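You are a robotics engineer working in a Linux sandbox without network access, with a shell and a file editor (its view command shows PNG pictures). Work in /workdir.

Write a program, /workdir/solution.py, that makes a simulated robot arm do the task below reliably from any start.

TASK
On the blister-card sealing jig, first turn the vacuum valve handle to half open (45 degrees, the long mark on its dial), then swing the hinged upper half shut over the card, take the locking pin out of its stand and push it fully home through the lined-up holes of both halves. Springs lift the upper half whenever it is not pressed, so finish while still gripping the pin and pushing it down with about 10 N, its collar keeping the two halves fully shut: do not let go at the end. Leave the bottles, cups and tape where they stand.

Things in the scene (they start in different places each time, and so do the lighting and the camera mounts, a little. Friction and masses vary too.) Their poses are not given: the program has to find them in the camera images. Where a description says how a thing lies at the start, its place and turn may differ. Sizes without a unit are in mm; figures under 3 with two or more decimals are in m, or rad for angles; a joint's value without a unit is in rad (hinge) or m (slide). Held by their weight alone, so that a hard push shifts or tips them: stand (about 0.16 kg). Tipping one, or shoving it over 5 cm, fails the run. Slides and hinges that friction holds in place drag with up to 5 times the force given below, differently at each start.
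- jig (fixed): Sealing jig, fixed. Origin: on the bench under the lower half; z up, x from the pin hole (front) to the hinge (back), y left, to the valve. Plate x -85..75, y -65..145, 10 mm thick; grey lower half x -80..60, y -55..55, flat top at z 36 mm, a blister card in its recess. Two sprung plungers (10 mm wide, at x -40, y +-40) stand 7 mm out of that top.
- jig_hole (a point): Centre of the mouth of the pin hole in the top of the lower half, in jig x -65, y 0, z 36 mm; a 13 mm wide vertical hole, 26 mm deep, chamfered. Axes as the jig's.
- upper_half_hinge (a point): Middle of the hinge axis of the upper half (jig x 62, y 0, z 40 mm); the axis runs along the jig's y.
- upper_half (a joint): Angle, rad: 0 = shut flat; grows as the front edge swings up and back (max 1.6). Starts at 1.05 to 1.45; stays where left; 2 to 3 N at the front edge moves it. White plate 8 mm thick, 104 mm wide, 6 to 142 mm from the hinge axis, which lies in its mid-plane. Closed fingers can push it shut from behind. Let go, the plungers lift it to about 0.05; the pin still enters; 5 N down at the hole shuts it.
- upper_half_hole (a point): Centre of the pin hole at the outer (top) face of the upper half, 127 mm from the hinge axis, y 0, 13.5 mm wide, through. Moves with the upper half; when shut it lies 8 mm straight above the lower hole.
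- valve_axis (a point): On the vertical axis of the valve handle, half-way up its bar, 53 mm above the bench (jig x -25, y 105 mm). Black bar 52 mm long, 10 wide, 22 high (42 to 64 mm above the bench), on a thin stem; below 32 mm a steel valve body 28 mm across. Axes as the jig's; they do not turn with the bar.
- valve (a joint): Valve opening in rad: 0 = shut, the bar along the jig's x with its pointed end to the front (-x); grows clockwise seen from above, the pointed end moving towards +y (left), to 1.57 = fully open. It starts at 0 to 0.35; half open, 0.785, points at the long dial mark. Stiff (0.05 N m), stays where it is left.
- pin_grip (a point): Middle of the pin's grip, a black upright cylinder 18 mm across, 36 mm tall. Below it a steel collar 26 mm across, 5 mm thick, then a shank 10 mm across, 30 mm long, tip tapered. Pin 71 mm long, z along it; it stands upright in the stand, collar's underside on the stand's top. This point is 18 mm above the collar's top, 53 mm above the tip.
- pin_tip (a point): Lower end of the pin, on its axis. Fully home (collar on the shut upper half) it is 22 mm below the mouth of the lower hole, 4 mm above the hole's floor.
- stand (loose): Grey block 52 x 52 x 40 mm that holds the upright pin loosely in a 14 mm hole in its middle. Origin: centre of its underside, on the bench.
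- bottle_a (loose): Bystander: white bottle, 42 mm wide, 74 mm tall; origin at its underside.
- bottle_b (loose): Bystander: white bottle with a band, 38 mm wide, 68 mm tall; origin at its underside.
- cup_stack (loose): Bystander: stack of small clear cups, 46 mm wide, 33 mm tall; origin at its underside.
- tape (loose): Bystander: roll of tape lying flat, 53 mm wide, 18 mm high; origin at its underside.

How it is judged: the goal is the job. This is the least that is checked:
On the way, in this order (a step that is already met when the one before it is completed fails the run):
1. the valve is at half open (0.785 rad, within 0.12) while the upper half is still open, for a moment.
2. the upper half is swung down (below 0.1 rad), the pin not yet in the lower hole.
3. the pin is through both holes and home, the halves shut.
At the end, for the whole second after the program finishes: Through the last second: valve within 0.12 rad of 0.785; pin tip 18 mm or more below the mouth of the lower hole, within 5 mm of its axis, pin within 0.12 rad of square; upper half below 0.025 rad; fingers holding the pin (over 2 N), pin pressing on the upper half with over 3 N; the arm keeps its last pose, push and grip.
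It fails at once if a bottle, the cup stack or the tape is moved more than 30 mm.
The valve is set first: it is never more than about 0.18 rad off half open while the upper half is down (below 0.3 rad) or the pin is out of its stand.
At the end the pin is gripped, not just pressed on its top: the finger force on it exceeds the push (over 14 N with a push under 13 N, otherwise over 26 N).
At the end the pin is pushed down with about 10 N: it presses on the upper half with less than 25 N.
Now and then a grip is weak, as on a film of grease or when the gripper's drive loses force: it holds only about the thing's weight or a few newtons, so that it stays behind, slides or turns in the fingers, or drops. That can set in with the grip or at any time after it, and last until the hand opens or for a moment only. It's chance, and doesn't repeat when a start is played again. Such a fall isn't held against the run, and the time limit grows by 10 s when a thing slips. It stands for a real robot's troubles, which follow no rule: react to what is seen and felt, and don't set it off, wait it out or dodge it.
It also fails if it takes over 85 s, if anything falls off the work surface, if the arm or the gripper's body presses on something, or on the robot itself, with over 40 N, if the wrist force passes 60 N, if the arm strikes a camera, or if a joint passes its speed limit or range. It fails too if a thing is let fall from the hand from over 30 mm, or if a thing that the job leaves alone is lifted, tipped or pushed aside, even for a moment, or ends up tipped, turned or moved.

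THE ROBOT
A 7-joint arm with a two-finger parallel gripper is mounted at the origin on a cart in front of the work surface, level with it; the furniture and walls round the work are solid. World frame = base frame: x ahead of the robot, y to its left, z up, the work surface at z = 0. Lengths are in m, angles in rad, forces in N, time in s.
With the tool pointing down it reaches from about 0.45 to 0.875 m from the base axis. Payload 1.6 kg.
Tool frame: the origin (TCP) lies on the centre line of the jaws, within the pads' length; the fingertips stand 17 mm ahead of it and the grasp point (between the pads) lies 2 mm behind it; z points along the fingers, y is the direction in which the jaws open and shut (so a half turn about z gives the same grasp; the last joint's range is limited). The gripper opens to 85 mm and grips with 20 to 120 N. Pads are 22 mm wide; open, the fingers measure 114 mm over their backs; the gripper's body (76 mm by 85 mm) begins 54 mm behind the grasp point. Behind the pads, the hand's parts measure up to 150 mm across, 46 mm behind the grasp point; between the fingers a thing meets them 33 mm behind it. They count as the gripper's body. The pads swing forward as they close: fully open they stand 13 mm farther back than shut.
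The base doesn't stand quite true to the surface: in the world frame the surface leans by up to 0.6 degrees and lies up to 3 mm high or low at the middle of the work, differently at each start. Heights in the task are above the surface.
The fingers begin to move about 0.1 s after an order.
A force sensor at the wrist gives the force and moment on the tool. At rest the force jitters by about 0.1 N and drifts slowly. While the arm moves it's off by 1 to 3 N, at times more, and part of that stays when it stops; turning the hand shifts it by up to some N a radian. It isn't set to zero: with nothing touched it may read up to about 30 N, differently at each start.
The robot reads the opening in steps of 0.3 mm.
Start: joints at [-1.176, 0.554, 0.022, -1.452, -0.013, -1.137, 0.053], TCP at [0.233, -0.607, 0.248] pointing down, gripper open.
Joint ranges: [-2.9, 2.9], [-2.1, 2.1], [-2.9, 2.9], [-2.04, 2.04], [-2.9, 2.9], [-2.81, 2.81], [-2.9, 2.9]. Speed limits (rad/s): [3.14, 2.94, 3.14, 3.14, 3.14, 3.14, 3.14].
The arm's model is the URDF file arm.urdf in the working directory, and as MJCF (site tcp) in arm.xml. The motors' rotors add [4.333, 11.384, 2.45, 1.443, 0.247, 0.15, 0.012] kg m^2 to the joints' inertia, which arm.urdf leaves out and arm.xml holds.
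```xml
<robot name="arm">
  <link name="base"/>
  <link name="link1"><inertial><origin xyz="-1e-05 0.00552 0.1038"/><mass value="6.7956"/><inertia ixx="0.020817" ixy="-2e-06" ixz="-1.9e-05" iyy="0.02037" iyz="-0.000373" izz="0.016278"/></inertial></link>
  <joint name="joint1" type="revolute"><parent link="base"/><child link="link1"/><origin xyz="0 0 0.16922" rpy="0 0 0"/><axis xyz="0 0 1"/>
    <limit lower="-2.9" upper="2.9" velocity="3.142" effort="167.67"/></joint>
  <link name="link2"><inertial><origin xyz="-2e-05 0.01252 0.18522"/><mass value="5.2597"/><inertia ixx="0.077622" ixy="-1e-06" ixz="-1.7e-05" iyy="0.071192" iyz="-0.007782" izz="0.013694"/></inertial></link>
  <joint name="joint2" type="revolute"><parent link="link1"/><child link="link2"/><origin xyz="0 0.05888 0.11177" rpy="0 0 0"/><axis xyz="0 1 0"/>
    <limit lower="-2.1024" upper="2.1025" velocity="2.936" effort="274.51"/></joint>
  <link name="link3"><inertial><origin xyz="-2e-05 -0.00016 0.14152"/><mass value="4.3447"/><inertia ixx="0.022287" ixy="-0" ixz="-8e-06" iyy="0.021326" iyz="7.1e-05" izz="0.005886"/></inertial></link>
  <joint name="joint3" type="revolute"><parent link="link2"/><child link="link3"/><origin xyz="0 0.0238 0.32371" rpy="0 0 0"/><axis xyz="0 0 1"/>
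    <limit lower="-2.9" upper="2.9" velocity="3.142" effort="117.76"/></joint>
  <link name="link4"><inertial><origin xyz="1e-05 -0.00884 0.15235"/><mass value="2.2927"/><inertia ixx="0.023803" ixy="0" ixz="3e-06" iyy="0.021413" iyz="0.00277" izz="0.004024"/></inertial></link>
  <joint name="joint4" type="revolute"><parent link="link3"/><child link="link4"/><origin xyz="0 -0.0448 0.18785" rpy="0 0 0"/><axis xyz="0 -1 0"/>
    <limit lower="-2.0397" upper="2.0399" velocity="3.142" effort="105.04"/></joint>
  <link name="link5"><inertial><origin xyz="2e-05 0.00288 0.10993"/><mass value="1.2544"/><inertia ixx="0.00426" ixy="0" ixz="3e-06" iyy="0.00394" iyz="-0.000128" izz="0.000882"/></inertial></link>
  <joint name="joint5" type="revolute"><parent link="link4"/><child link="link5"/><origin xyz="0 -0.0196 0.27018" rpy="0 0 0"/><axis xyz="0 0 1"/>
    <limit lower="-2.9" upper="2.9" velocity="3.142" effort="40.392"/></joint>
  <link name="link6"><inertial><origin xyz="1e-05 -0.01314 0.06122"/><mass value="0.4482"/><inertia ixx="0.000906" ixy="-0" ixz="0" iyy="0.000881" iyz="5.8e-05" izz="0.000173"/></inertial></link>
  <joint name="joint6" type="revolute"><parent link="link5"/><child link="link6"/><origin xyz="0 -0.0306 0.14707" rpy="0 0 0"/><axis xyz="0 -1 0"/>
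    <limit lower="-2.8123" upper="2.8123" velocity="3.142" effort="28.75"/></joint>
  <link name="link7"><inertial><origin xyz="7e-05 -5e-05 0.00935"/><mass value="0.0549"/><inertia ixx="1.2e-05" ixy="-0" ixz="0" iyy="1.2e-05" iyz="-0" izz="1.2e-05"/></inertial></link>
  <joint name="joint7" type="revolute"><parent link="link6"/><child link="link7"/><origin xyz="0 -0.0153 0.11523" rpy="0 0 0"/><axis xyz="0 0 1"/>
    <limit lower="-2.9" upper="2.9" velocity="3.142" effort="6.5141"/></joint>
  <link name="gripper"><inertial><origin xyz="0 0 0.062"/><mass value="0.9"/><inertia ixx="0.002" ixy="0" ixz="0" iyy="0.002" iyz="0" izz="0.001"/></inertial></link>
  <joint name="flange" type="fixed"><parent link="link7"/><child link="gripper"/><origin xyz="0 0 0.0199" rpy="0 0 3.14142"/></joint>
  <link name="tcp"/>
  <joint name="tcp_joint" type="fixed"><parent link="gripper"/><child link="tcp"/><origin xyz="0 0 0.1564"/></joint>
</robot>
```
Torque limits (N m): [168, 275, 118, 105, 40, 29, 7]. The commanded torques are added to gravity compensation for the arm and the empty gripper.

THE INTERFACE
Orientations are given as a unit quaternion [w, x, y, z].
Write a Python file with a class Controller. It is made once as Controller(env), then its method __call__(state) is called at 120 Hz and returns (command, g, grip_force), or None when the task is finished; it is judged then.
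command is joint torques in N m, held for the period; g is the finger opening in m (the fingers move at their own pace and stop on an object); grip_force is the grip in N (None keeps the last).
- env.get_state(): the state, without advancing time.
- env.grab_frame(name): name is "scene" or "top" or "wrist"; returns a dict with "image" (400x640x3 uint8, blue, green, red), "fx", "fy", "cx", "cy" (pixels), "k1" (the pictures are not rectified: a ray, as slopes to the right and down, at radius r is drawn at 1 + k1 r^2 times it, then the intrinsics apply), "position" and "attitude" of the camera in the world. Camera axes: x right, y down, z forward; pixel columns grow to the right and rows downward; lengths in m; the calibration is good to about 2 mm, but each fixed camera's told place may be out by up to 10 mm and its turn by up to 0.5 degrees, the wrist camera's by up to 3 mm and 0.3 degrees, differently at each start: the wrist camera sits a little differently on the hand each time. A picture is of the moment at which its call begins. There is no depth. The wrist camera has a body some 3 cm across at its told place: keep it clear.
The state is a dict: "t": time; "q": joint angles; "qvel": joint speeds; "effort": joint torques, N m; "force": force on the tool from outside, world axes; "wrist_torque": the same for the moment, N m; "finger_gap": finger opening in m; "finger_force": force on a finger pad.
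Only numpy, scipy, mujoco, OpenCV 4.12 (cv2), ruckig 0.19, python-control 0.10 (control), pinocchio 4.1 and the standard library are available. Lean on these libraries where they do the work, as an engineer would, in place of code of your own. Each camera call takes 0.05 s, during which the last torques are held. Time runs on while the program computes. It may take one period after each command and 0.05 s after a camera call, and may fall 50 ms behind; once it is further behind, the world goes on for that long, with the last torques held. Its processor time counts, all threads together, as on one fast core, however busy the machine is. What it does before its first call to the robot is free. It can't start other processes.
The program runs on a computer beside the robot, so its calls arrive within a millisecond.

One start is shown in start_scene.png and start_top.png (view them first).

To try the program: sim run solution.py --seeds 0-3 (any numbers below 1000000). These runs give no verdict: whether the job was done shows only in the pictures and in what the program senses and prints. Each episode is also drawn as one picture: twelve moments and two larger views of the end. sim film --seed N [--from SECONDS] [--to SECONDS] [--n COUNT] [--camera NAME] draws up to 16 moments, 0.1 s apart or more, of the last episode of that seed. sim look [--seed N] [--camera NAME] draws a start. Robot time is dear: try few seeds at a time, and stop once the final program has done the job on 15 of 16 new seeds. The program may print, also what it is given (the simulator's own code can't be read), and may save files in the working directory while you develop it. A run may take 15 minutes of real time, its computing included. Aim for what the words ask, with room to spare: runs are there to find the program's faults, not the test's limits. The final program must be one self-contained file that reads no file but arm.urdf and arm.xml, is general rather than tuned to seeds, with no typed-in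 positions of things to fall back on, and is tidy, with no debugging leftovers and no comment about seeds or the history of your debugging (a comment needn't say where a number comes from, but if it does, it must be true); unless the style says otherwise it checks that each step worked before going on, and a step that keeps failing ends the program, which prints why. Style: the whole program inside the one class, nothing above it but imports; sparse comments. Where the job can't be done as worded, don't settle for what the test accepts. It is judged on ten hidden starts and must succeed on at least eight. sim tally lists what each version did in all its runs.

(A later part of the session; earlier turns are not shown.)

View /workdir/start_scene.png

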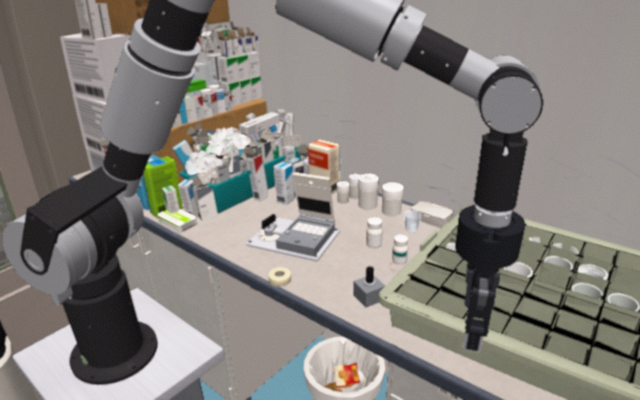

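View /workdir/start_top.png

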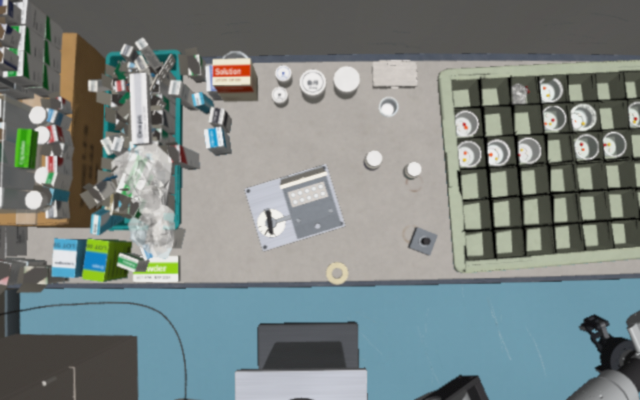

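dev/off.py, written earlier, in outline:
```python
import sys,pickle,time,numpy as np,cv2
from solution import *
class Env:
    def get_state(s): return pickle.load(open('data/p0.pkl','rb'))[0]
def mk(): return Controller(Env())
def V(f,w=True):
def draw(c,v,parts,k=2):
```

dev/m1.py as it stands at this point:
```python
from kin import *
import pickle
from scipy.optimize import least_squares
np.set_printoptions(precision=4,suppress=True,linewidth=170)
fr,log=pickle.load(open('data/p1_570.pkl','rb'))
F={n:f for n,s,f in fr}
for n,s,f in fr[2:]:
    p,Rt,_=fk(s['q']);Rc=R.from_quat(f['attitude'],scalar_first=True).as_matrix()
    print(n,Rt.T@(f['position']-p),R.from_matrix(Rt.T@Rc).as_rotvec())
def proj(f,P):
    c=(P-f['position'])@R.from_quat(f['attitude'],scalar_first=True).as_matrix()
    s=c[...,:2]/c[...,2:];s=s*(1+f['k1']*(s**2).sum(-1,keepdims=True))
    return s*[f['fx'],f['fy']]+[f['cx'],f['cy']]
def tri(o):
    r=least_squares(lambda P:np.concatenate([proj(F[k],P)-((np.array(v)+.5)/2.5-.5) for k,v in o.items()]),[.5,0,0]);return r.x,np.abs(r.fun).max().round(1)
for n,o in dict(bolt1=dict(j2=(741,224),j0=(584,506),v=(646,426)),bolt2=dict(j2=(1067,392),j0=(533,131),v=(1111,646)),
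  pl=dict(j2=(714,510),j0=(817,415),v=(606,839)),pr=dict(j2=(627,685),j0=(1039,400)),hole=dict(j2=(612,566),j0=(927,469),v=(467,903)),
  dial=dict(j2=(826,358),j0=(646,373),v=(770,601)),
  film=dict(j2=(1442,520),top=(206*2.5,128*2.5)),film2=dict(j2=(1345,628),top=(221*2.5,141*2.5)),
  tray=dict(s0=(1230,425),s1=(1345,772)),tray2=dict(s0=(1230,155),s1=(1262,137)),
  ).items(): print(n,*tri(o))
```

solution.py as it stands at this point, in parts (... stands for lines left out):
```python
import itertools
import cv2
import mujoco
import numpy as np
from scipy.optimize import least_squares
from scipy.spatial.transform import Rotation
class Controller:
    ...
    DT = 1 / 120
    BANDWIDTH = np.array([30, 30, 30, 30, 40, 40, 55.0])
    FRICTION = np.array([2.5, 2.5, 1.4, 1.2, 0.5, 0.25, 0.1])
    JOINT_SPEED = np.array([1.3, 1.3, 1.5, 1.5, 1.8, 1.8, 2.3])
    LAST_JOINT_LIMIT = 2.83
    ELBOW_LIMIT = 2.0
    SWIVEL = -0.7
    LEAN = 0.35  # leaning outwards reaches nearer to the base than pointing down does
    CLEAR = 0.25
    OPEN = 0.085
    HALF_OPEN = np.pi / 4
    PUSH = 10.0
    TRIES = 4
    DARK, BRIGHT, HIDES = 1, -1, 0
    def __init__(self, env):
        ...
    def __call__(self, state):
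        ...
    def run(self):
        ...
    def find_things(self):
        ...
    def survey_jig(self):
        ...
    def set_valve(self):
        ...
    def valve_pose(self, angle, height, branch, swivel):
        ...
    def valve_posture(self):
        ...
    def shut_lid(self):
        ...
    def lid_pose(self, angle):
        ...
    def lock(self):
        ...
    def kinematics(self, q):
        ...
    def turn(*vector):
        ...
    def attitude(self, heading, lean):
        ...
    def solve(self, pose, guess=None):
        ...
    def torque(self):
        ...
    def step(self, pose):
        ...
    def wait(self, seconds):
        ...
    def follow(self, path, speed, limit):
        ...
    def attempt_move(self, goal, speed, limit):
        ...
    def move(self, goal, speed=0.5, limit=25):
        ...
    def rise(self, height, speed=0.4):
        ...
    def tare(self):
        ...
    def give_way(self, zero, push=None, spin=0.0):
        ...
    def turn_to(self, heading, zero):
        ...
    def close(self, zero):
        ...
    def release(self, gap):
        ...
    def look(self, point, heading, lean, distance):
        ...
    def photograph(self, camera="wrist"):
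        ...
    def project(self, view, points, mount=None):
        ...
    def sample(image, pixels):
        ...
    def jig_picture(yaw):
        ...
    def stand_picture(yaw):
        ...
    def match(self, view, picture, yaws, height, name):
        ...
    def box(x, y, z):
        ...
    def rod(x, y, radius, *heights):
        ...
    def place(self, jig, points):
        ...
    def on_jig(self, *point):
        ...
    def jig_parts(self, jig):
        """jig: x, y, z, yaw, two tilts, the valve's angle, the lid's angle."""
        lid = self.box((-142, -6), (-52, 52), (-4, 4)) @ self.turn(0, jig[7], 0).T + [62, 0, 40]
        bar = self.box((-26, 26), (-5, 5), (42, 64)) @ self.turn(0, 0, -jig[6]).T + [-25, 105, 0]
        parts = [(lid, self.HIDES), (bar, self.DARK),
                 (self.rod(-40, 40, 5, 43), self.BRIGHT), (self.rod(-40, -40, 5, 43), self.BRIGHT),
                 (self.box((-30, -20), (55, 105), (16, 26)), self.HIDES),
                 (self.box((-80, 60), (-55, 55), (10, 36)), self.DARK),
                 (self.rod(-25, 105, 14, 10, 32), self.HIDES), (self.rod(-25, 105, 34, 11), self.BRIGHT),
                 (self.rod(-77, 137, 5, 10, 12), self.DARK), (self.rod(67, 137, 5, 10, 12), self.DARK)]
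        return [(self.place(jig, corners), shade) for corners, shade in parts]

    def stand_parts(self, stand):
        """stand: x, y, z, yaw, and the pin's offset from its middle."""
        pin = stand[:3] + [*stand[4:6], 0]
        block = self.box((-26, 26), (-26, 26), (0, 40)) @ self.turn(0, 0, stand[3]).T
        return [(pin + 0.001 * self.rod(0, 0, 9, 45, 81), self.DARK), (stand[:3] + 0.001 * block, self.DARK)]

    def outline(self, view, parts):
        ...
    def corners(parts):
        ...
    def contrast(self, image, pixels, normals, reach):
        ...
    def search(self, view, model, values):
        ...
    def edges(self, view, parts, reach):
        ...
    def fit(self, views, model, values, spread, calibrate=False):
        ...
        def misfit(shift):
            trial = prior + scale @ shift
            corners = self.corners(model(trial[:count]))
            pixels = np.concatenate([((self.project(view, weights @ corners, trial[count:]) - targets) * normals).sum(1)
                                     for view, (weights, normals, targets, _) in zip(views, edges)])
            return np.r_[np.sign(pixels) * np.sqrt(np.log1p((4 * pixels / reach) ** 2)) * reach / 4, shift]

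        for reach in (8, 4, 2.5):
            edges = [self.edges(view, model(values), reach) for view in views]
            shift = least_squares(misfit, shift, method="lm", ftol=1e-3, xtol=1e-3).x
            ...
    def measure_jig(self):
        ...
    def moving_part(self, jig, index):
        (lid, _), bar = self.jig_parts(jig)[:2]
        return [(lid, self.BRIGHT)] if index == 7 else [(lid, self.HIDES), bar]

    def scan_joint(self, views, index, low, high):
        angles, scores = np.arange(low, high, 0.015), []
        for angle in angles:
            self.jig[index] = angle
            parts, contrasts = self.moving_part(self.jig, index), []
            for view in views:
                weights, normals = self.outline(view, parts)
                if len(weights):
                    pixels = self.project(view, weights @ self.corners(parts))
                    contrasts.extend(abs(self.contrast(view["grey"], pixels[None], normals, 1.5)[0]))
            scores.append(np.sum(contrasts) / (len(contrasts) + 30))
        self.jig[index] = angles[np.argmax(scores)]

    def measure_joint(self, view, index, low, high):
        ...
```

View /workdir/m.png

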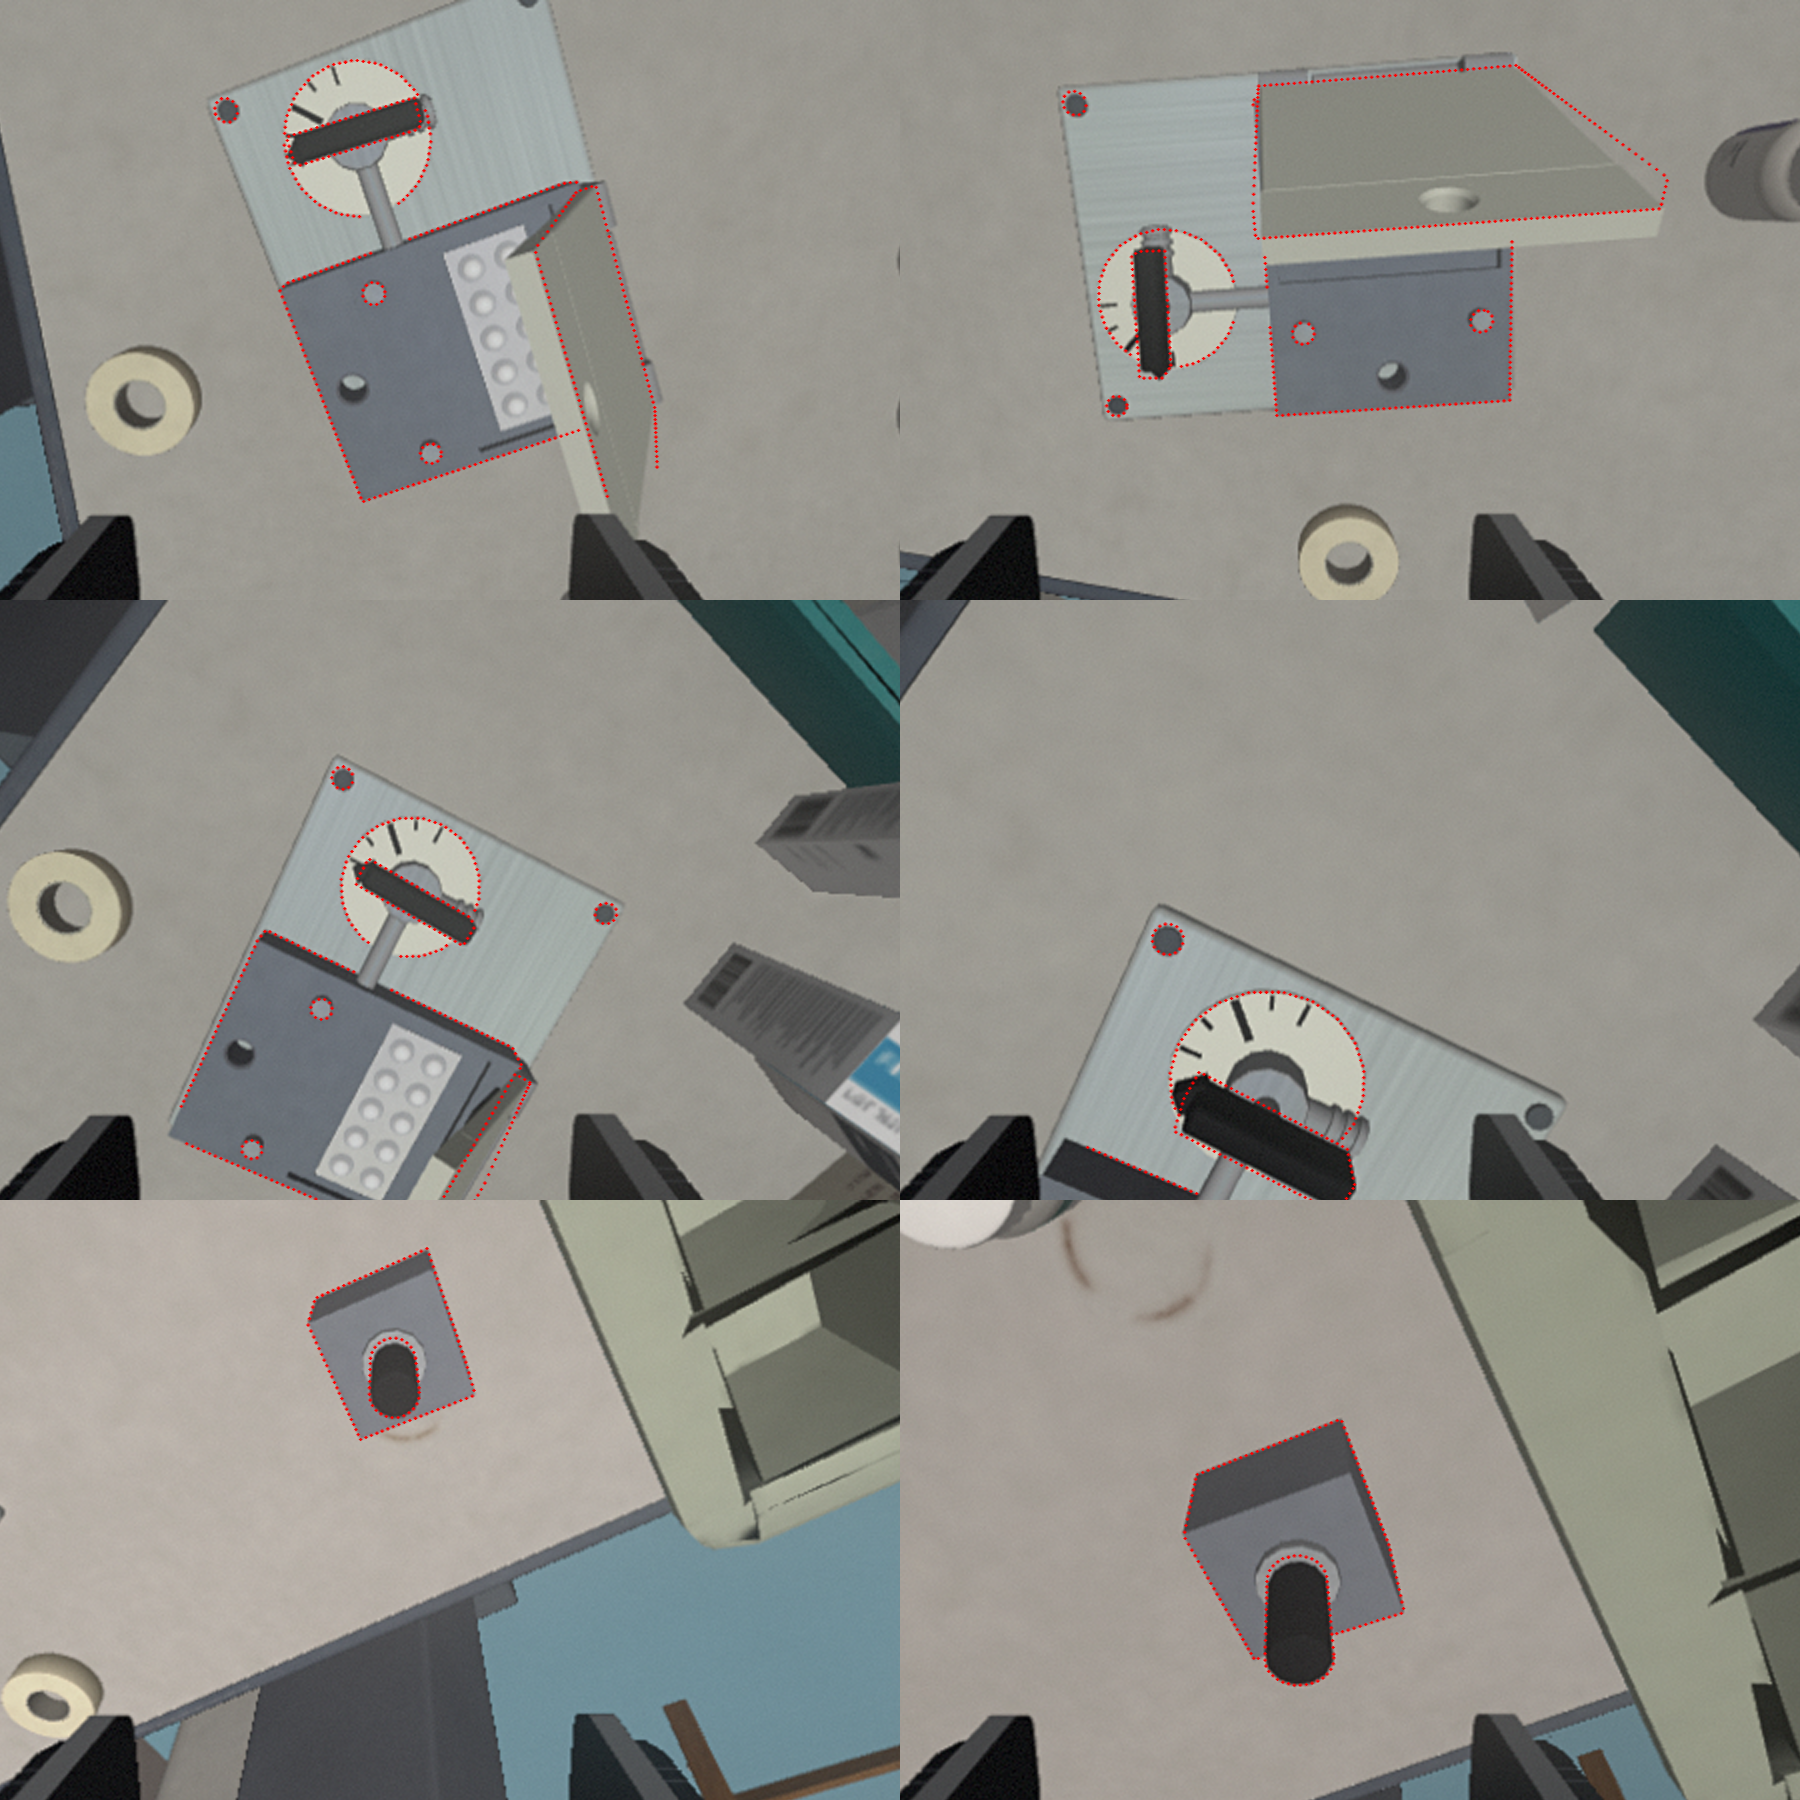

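```bash
cd /workdir; python - <<'E'
s=open('solution.py').read()
s=s.replace('''        return [(lid, self.BRIGHT)] if index == 7 else [(lid, self.HIDES), bar]
''','''        if index == 6:
            return [(lid, self.HIDES), bar]
        return [(lid[:4] if jig[7] > 0.6 else lid[1::2], self.BRIGHT)]  # the face that looks up
''').replace("contrasts.extend(abs(self.contrast(view[\"grey\"], pixels[None], normals, 1.5)[0]))","contrasts.extend(self.contrast(view[\"grey\"], pixels[None], normals, 1.5)[0])").replace("ftol=1e-3, xtol=1e-3","ftol=1e-5, xtol=1e-5")
open('solution.py','w').write(s)
E
cat > dev/off2.py <<'E'
from off import *
fr,log=pickle.load(open('data/p1_570.pkl','rb'));F={n:V(f,n not in('top','scene')) for n,s,f in fr}
c=mk();c.jig=np.array([.583,.018,0,.267,0,0,.06,1.15]);t=time.time()
for n in ('j1','j0','j2','v'):
    c.jig_views.append(F[n]);c.measure_jig();print(c.jig,c.mount,time.time()-t)
def model(x):
    self=c;jig=x[:8];e=x[8:]
    lid = self.box((-142, -6), (-52, 52), (-4, 4)) @ self.turn(0, jig[7], 0).T + [62, 0, 40]
    bar = self.box((e[6], e[7]), (-e[8], e[8]), (e[9], e[10])) @ self.turn(0, 0, -jig[6]).T + [-25, 105, 0]
    parts = [(lid, self.HIDES), (bar, self.DARK),
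                 (self.rod(-40, 40, e[11], e[12]), self.BRIGHT), (self.rod(-40, -40, e[11], e[12]), self.BRIGHT),
                 (self.box((-30, -20), (55, 105), (16, 26)), self.HIDES),
                 (self.box((-80-e[13], 60), (-55-e[13], 55+e[13]), (10, 36)), self.DARK),
                 (self.rod(-25, 105, 14, 10, 32), self.HIDES), (self.rod(-25, 105, e[0], e[1]), self.BRIGHT),
                 (self.rod(-5-e[2], e[3], e[4], 10, e[5]), self.DARK), (self.rod(-5+e[2], e[3], e[4], 10, e[5]), self.DARK)]
    return [(self.place(jig, corners), shade) for corners, shade in parts]
x=np.r_[c.jig,34,11,72,137,5,12,-26,26,5,42,64,5,43,0]
for i in range(3):
    x,sh=c.fit(c.jig_views,model,x,[0.02, 0.02, 0.002, 0.1, 0.006, 0.006, 0.1, 0]+[2]*14,True);print(x[:8],x[8:].round(1),c.mount,sh)
s=np.array([0.5038,-0.284,0,1.4622,0,0,9,45,81,26,40])
def sm(s):
    pin = s[:3] + [*s[4:6], 0]
    block = c.box((-s[9], s[9]), (-s[9], s[9]), (0, s[10])) @ c.turn(0, 0, s[3]).T
    return [(pin + 0.001 * c.rod(0, 0, s[6], s[7], s[8]), 1), (s[:3] + 0.001 * block, 1)]
for i in range(2):
    s,sh=c.fit([F['s0'],F['s1']],sm,s,[.02,.02,.004,.3,0,0,2,3,3,1,1]);print(s)
P=model(x);P[0]=(P[0][0],1)
cv2.imwrite('m.png',grid([draw(c,F['v'],P,4)[700:1400,700:1600],draw(c,F['j0'],P,4)[150:850,800:1700],draw(c,F['j1'],P,4)[100:800,900:1800],draw(c,F['s1'],sm(s),4)[350:1050,800:1700]]))
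E
PYTHONPATH=dev OMP_NUM_THREADS=1 python dev/off2.py
```

View /workdir/m.png

```text
Traceback (most recent call last):
  File "/workdir/dev/off2.py", line 1, in <module>
    from off import *
  File "/workdir/dev/off.py", line 1, in <module>
    import sys,pickle,time,numpy as np,cv2
ModuleNotFoundError: No module named 'cv2'
```

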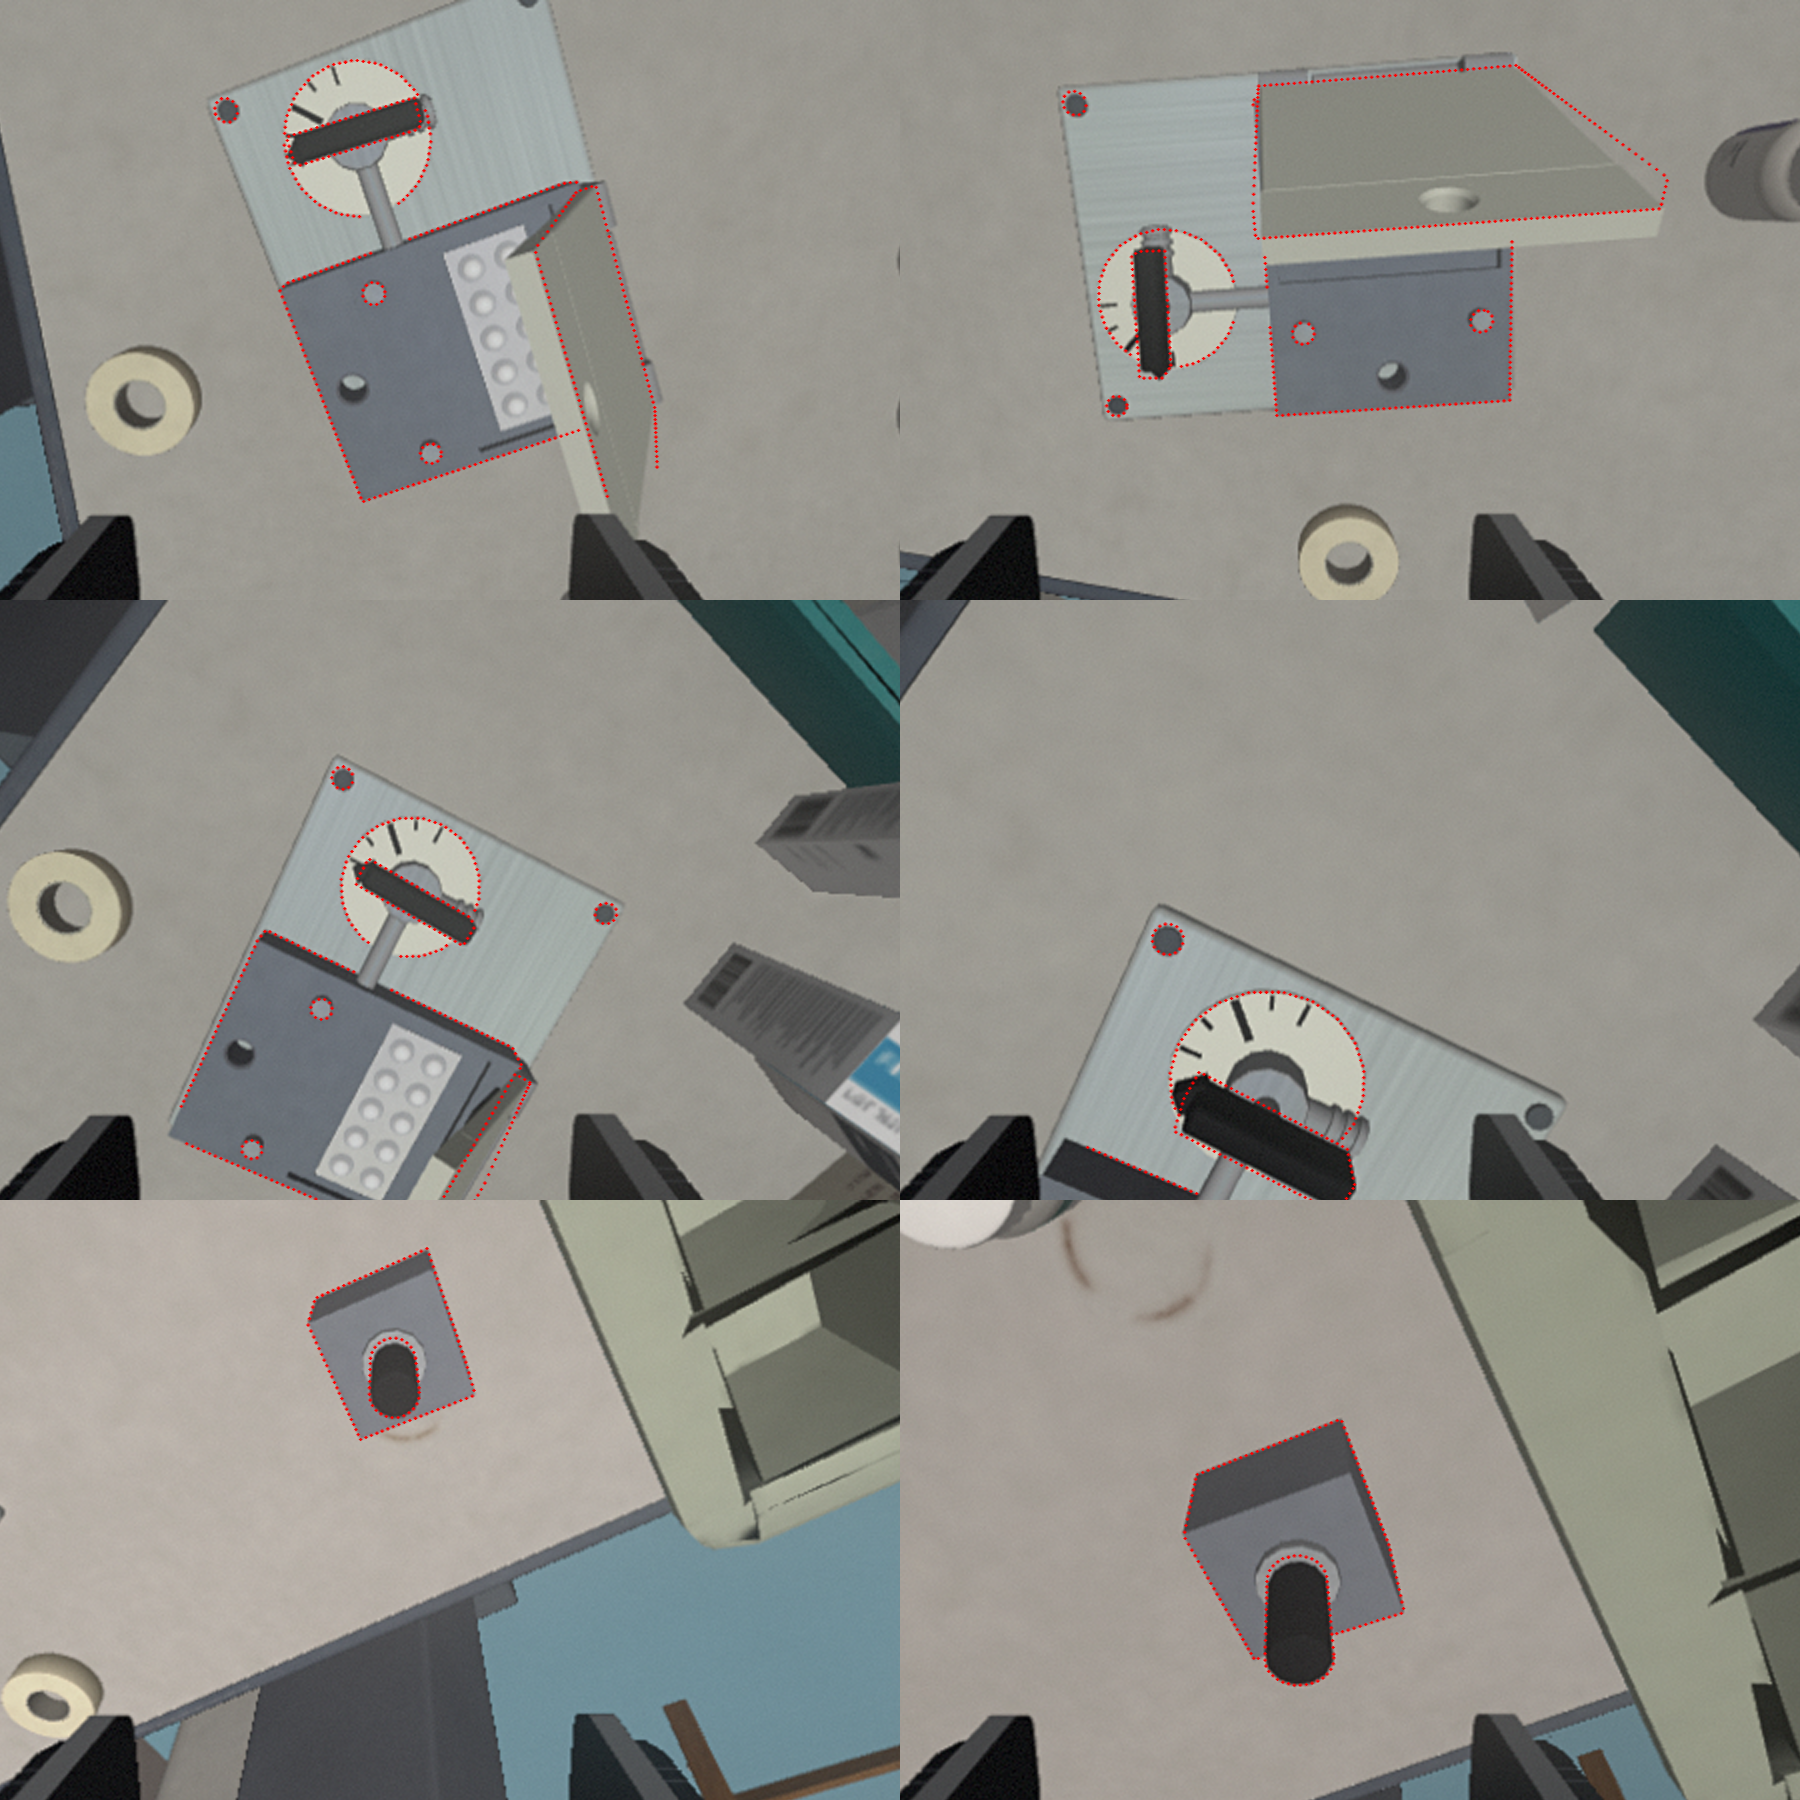

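```bash
cd /workdir; OMP_NUM_THREADS=1 python dev/off2.py
```

View /workdir/m.png

```text
[ 0.5807  0.0166  0.      0.2723 -0.001  -0.0009  0.0669  1.15  ] [ 0.     -0.      0.      0.0005 -0.0004 -0.0001] 0.2438068389892578
[ 0.5832  0.0186 -0.0002  0.2714  0.0004  0.0026  0.0634  1.18  ] [ 0.0014 -0.0012 -0.0005  0.0031  0.0023  0.0003] 0.5692958831787109
[ 0.5832  0.0183 -0.0002  0.266  -0.0029  0.0055  0.0614  1.165 ] [ 0.001  -0.0012 -0.0006  0.0033  0.0031  0.0053] 0.9801609516143799
[ 0.5834  0.0182  0.0001  0.2674 -0.0087  0.0047  0.06    1.165 ] [ 0.0019 -0.0034 -0.0009 -0.003   0.0011  0.0038] 1.5413987636566162
[ 0.5832  0.0185  0.0002  0.2695 -0.0017  0.0075  0.0592  1.165 ] [ 33.5  12.8  71.1 136.1   4.8  11.6 -26.5  27.7   4.9  43.6  62.2   4.5  42.8  -0.1] [ 0.0022 -0.0016 -0.0003  0.0019  0.      0.0022] 0.9353448275862069
[ 0.5832  0.0185  0.0002  0.2694 -0.0005  0.0084  0.059   1.165 ] [ 33.5  12.8  71.  136.    4.8  11.6 -26.5  27.7   4.9  43.6  61.9   4.5  42.7  -0.1] [ 0.0022 -0.0014 -0.0004  0.0023 -0.0001  0.0022] 0.9313304721030042
[ 0.5832  0.0185  0.0002  0.2695 -0.0002  0.0089  0.0596  1.165 ] [ 33.5  12.8  71.  136.    4.8  11.6 -26.6  27.8   4.9  43.7  61.8   4.5  42.7  -0.1] [ 0.0022 -0.0014 -0.0004  0.0025  0.      0.002 ] 0.9353448275862069
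[ 0.504  -0.2838  0.0016  1.4633  0.      0.      8.7795 45.626  78.8368 25.9782 39.4922]
[ 0.504  -0.2839  0.0017  1.4636  0.      0.      8.7784 45.5345 78.7005 25.9674 39.3984]
```

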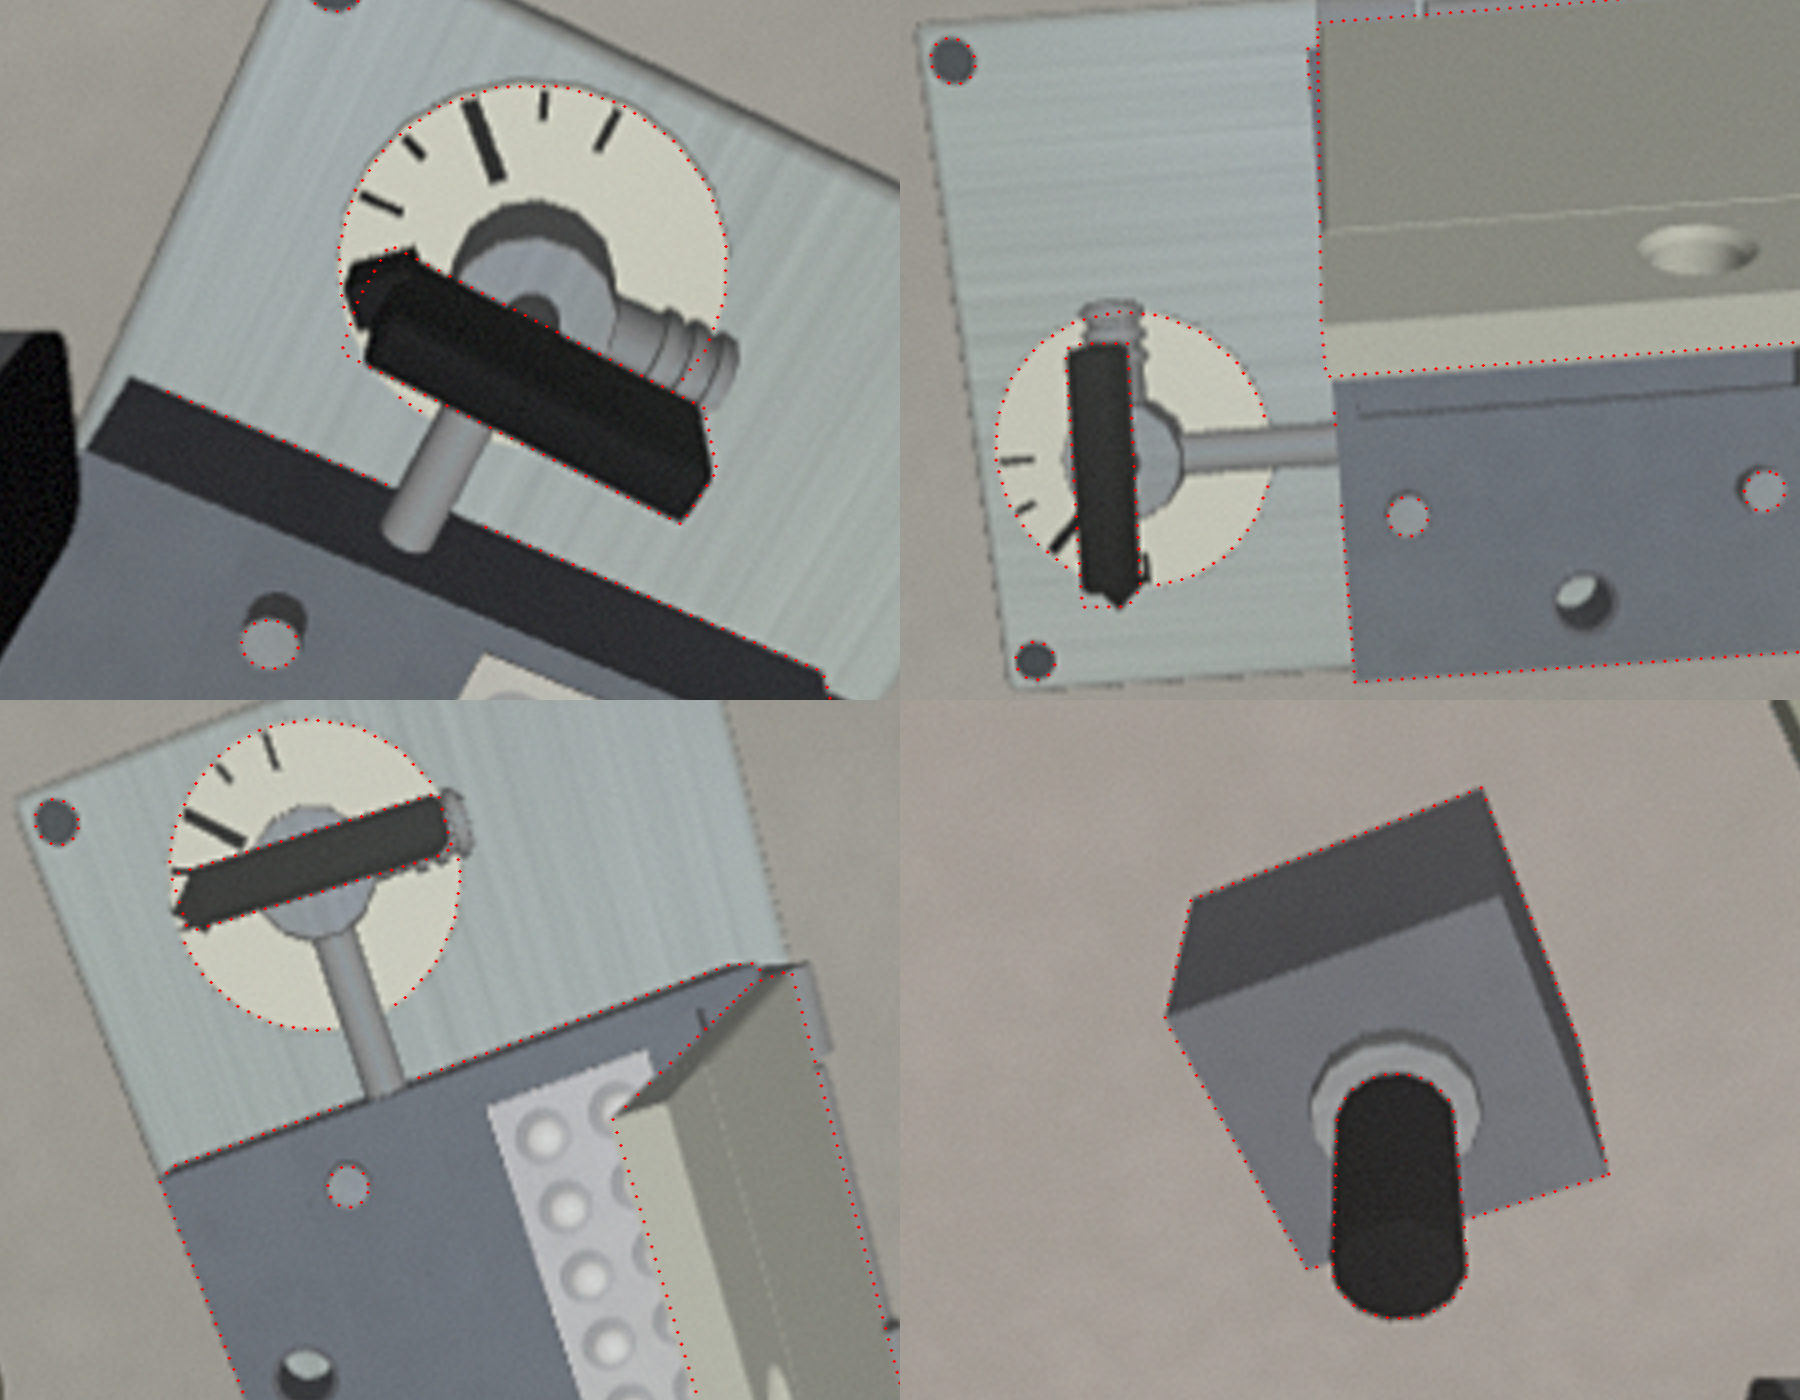

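```bash
cd /workdir; python - <<'E'
s=open('solution.py').read()
s=s.replace("self.box((-26, 26), (-5, 5), (42, 64))","self.box((-24, 28), (-5, 5), (43.5, 62))")
s=s.replace("self.rod(-40, 40, 5, 43), self.BRIGHT), (self.rod(-40, -40, 5, 43)","self.rod(-40, 40, 4.6, 43), self.BRIGHT), (self.rod(-40, -40, 4.6, 43)")
s=s.replace("""(self.rod(-25, 105, 14, 10, 32), self.HIDES), (self.rod(-25, 105, 34, 11), self.BRIGHT),
                 (self.rod(-77, 137, 5, 10, 12), self.DARK), (self.rod(67, 137, 5, 10, 12), self.DARK)]""","""(self.box((-39, 14), (98, 112), (14, 28)), self.HIDES), (self.rod(-25, 105, 33.5, 12.5), self.BRIGHT),
                 (self.rod(-76, 136, 4.8, 10, 11.6), self.DARK), (self.rod(66, 136, 4.8, 10, 11.6), self.DARK)]""")
s=s.replace("self.rod(0, 0, 9, 45, 81)","self.rod(0, 0, 8.8, 45.5, 79.5)")
open('solution.py','w').write(s)
E
cat > dev/wrap.py <<'E'


import pickle, traceback
Base = Controller
np.set_printoptions(precision=4, suppress=True, linewidth=170)
class Controller(Base):
    def __init__(s, env):
        s.log=[]; s.views=[]; s.key=None; s.end=None; s.last=None
        Base.__init__(s, env)
    def say(s,*a): print(f"{s.state['t']:.1f}",*a)
    def __call__(s, st):
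        if s.end is None:
            try: out=Base.__call__(s, st)
            except Exception: traceback.print_exc(); out=None
            if out is not None:
                s.log.append(np.r_[st['t'],s.pose,st['q'],out[0],st['force'],st['wrist_torque'],st['finger_gap'],st['finger_force'],s.gap]); return out
            s.say('end', 'gap',st['finger_gap'],'ff',round(st['finger_force'],1))
            pickle.dump((s.views,np.array(s.log)),open(f'data/r_{s.key}.pkl','wb'))
        return None
    def photograph(s, camera='wrist'):
        v=yield from Base.photograph(s,camera)
        if s.key is None: s.key=int(v['fx']*100)%10000; print('key',s.key)
        s.views.append(dict({k:x for k,x in v.items() if k!='grey'},t=s.state['t'],pose=s.pose.copy(),q=s.state['q'],jig=None if s.jig is None else s.jig.copy(),mount=s.mount.copy(),stand=None if s.stand is None else s.stand.copy()))
        return v
    def fit(s, views, model, values, spread, calibrate=False):
        r=Base.fit(s, views, model, values, spread, calibrate)
        if not calibrate or len(views)>2: s.say('fit',len(views),r[0],round(r[1],2),s.mount if calibrate else '')
        return r
    def valve_posture(s):
        r=Base.valve_posture(s); s.say('posture',np.array(r)); return r
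E
cat > dev/go.sh <<'E'
cd /workdir; cat solution.py dev/wrap.py $2 > dev/run.py; sim run dev/run.py --seeds $1
E
cat > dev/show.py <<'E'
from off import *
key=sys.argv[1];views,L=pickle.load(open(f'data/r_{key}.pkl','rb'));c=mk()
if sys.argv[2]=='log':
    a,b,k=float(sys.argv[3]),float(sys.argv[4]),int(sys.argv[5])
    for r in L[(L[:,0]>a)&(L[:,0]<b)][::k]:
        p=c.kinematics(r[7:14])[0]
        print(f'{r[0]:.2f}',(p*1e3).round(1),((r[1:4]-p)*1e3).round(1),r[4].round(2),'F',r[21:24].round(1),'T',r[24:27].round(2),f'gap {r[27]*1e3:.1f} ff {r[28]:.1f}')
else:
    sel=[views[int(i)] for i in sys.argv[3:]] or views
    ims=[]
    for v in sel:
        im=v['image'].copy();cv2.putText(im,f"{v['t']:.1f}",(5,20),0,.7,(0,0,255),2);ims.append(im)
    cv2.imwrite('m.png',grid(ims,3 if len(ims)>4 else 2))
E
bash dev/go.sh 1
```

```text
seed 1: ran (38.5 s, 0.88 s of it while the program computed)
  peaks (forces smoothed over 0.04 s; joint_speed as a share of its limit): {'wrist_N': 15.9, 'joint_speed': 0.7}
  printed:
    key 9570
    6.2 fit 3 [ 0.5833  0.0186 -0.0001  0.2714  0.0023  0.0056  0.0487  1.165 ] 0.96 [ 0.0016 -0.0009 -0.0001  0.0039  0.0019  0.    ]
    6.2 posture [3.1416 0.3   ]
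    8.8 fit 4 [ 0.5833  0.0185 -0.0001  0.2702  0.002   0.0039  0.0547  1.165 ] 0.96 [ 0.0017 -0.0014  0.0001  0.0026  0.0015  0.0013]
    14.7 fit 1 [ 0.5833  0.0185 -0.0001  0.2702  0.002   0.0039  0.7861  1.165 ] 0.9 
    23.1 fit 1 [ 0.5833  0.0185 -0.0001  0.2702  0.002   0.0039  0.7861  0.0346] 1.0 
    24.8 fit 1 [ 0.5035 -0.2837 -0.0004  1.4614  0.0003 -0.    ] 1.0 
    25.6 fit 2 [ 0.5036 -0.2836  0.0005  1.4621  0.0004  0.0001] 1.0 
    37.2 end gap 0.016239999999999997 ff 59.6
seed 1 drawn, picture: /workdir/pics/film_4_1.png
1 run
```

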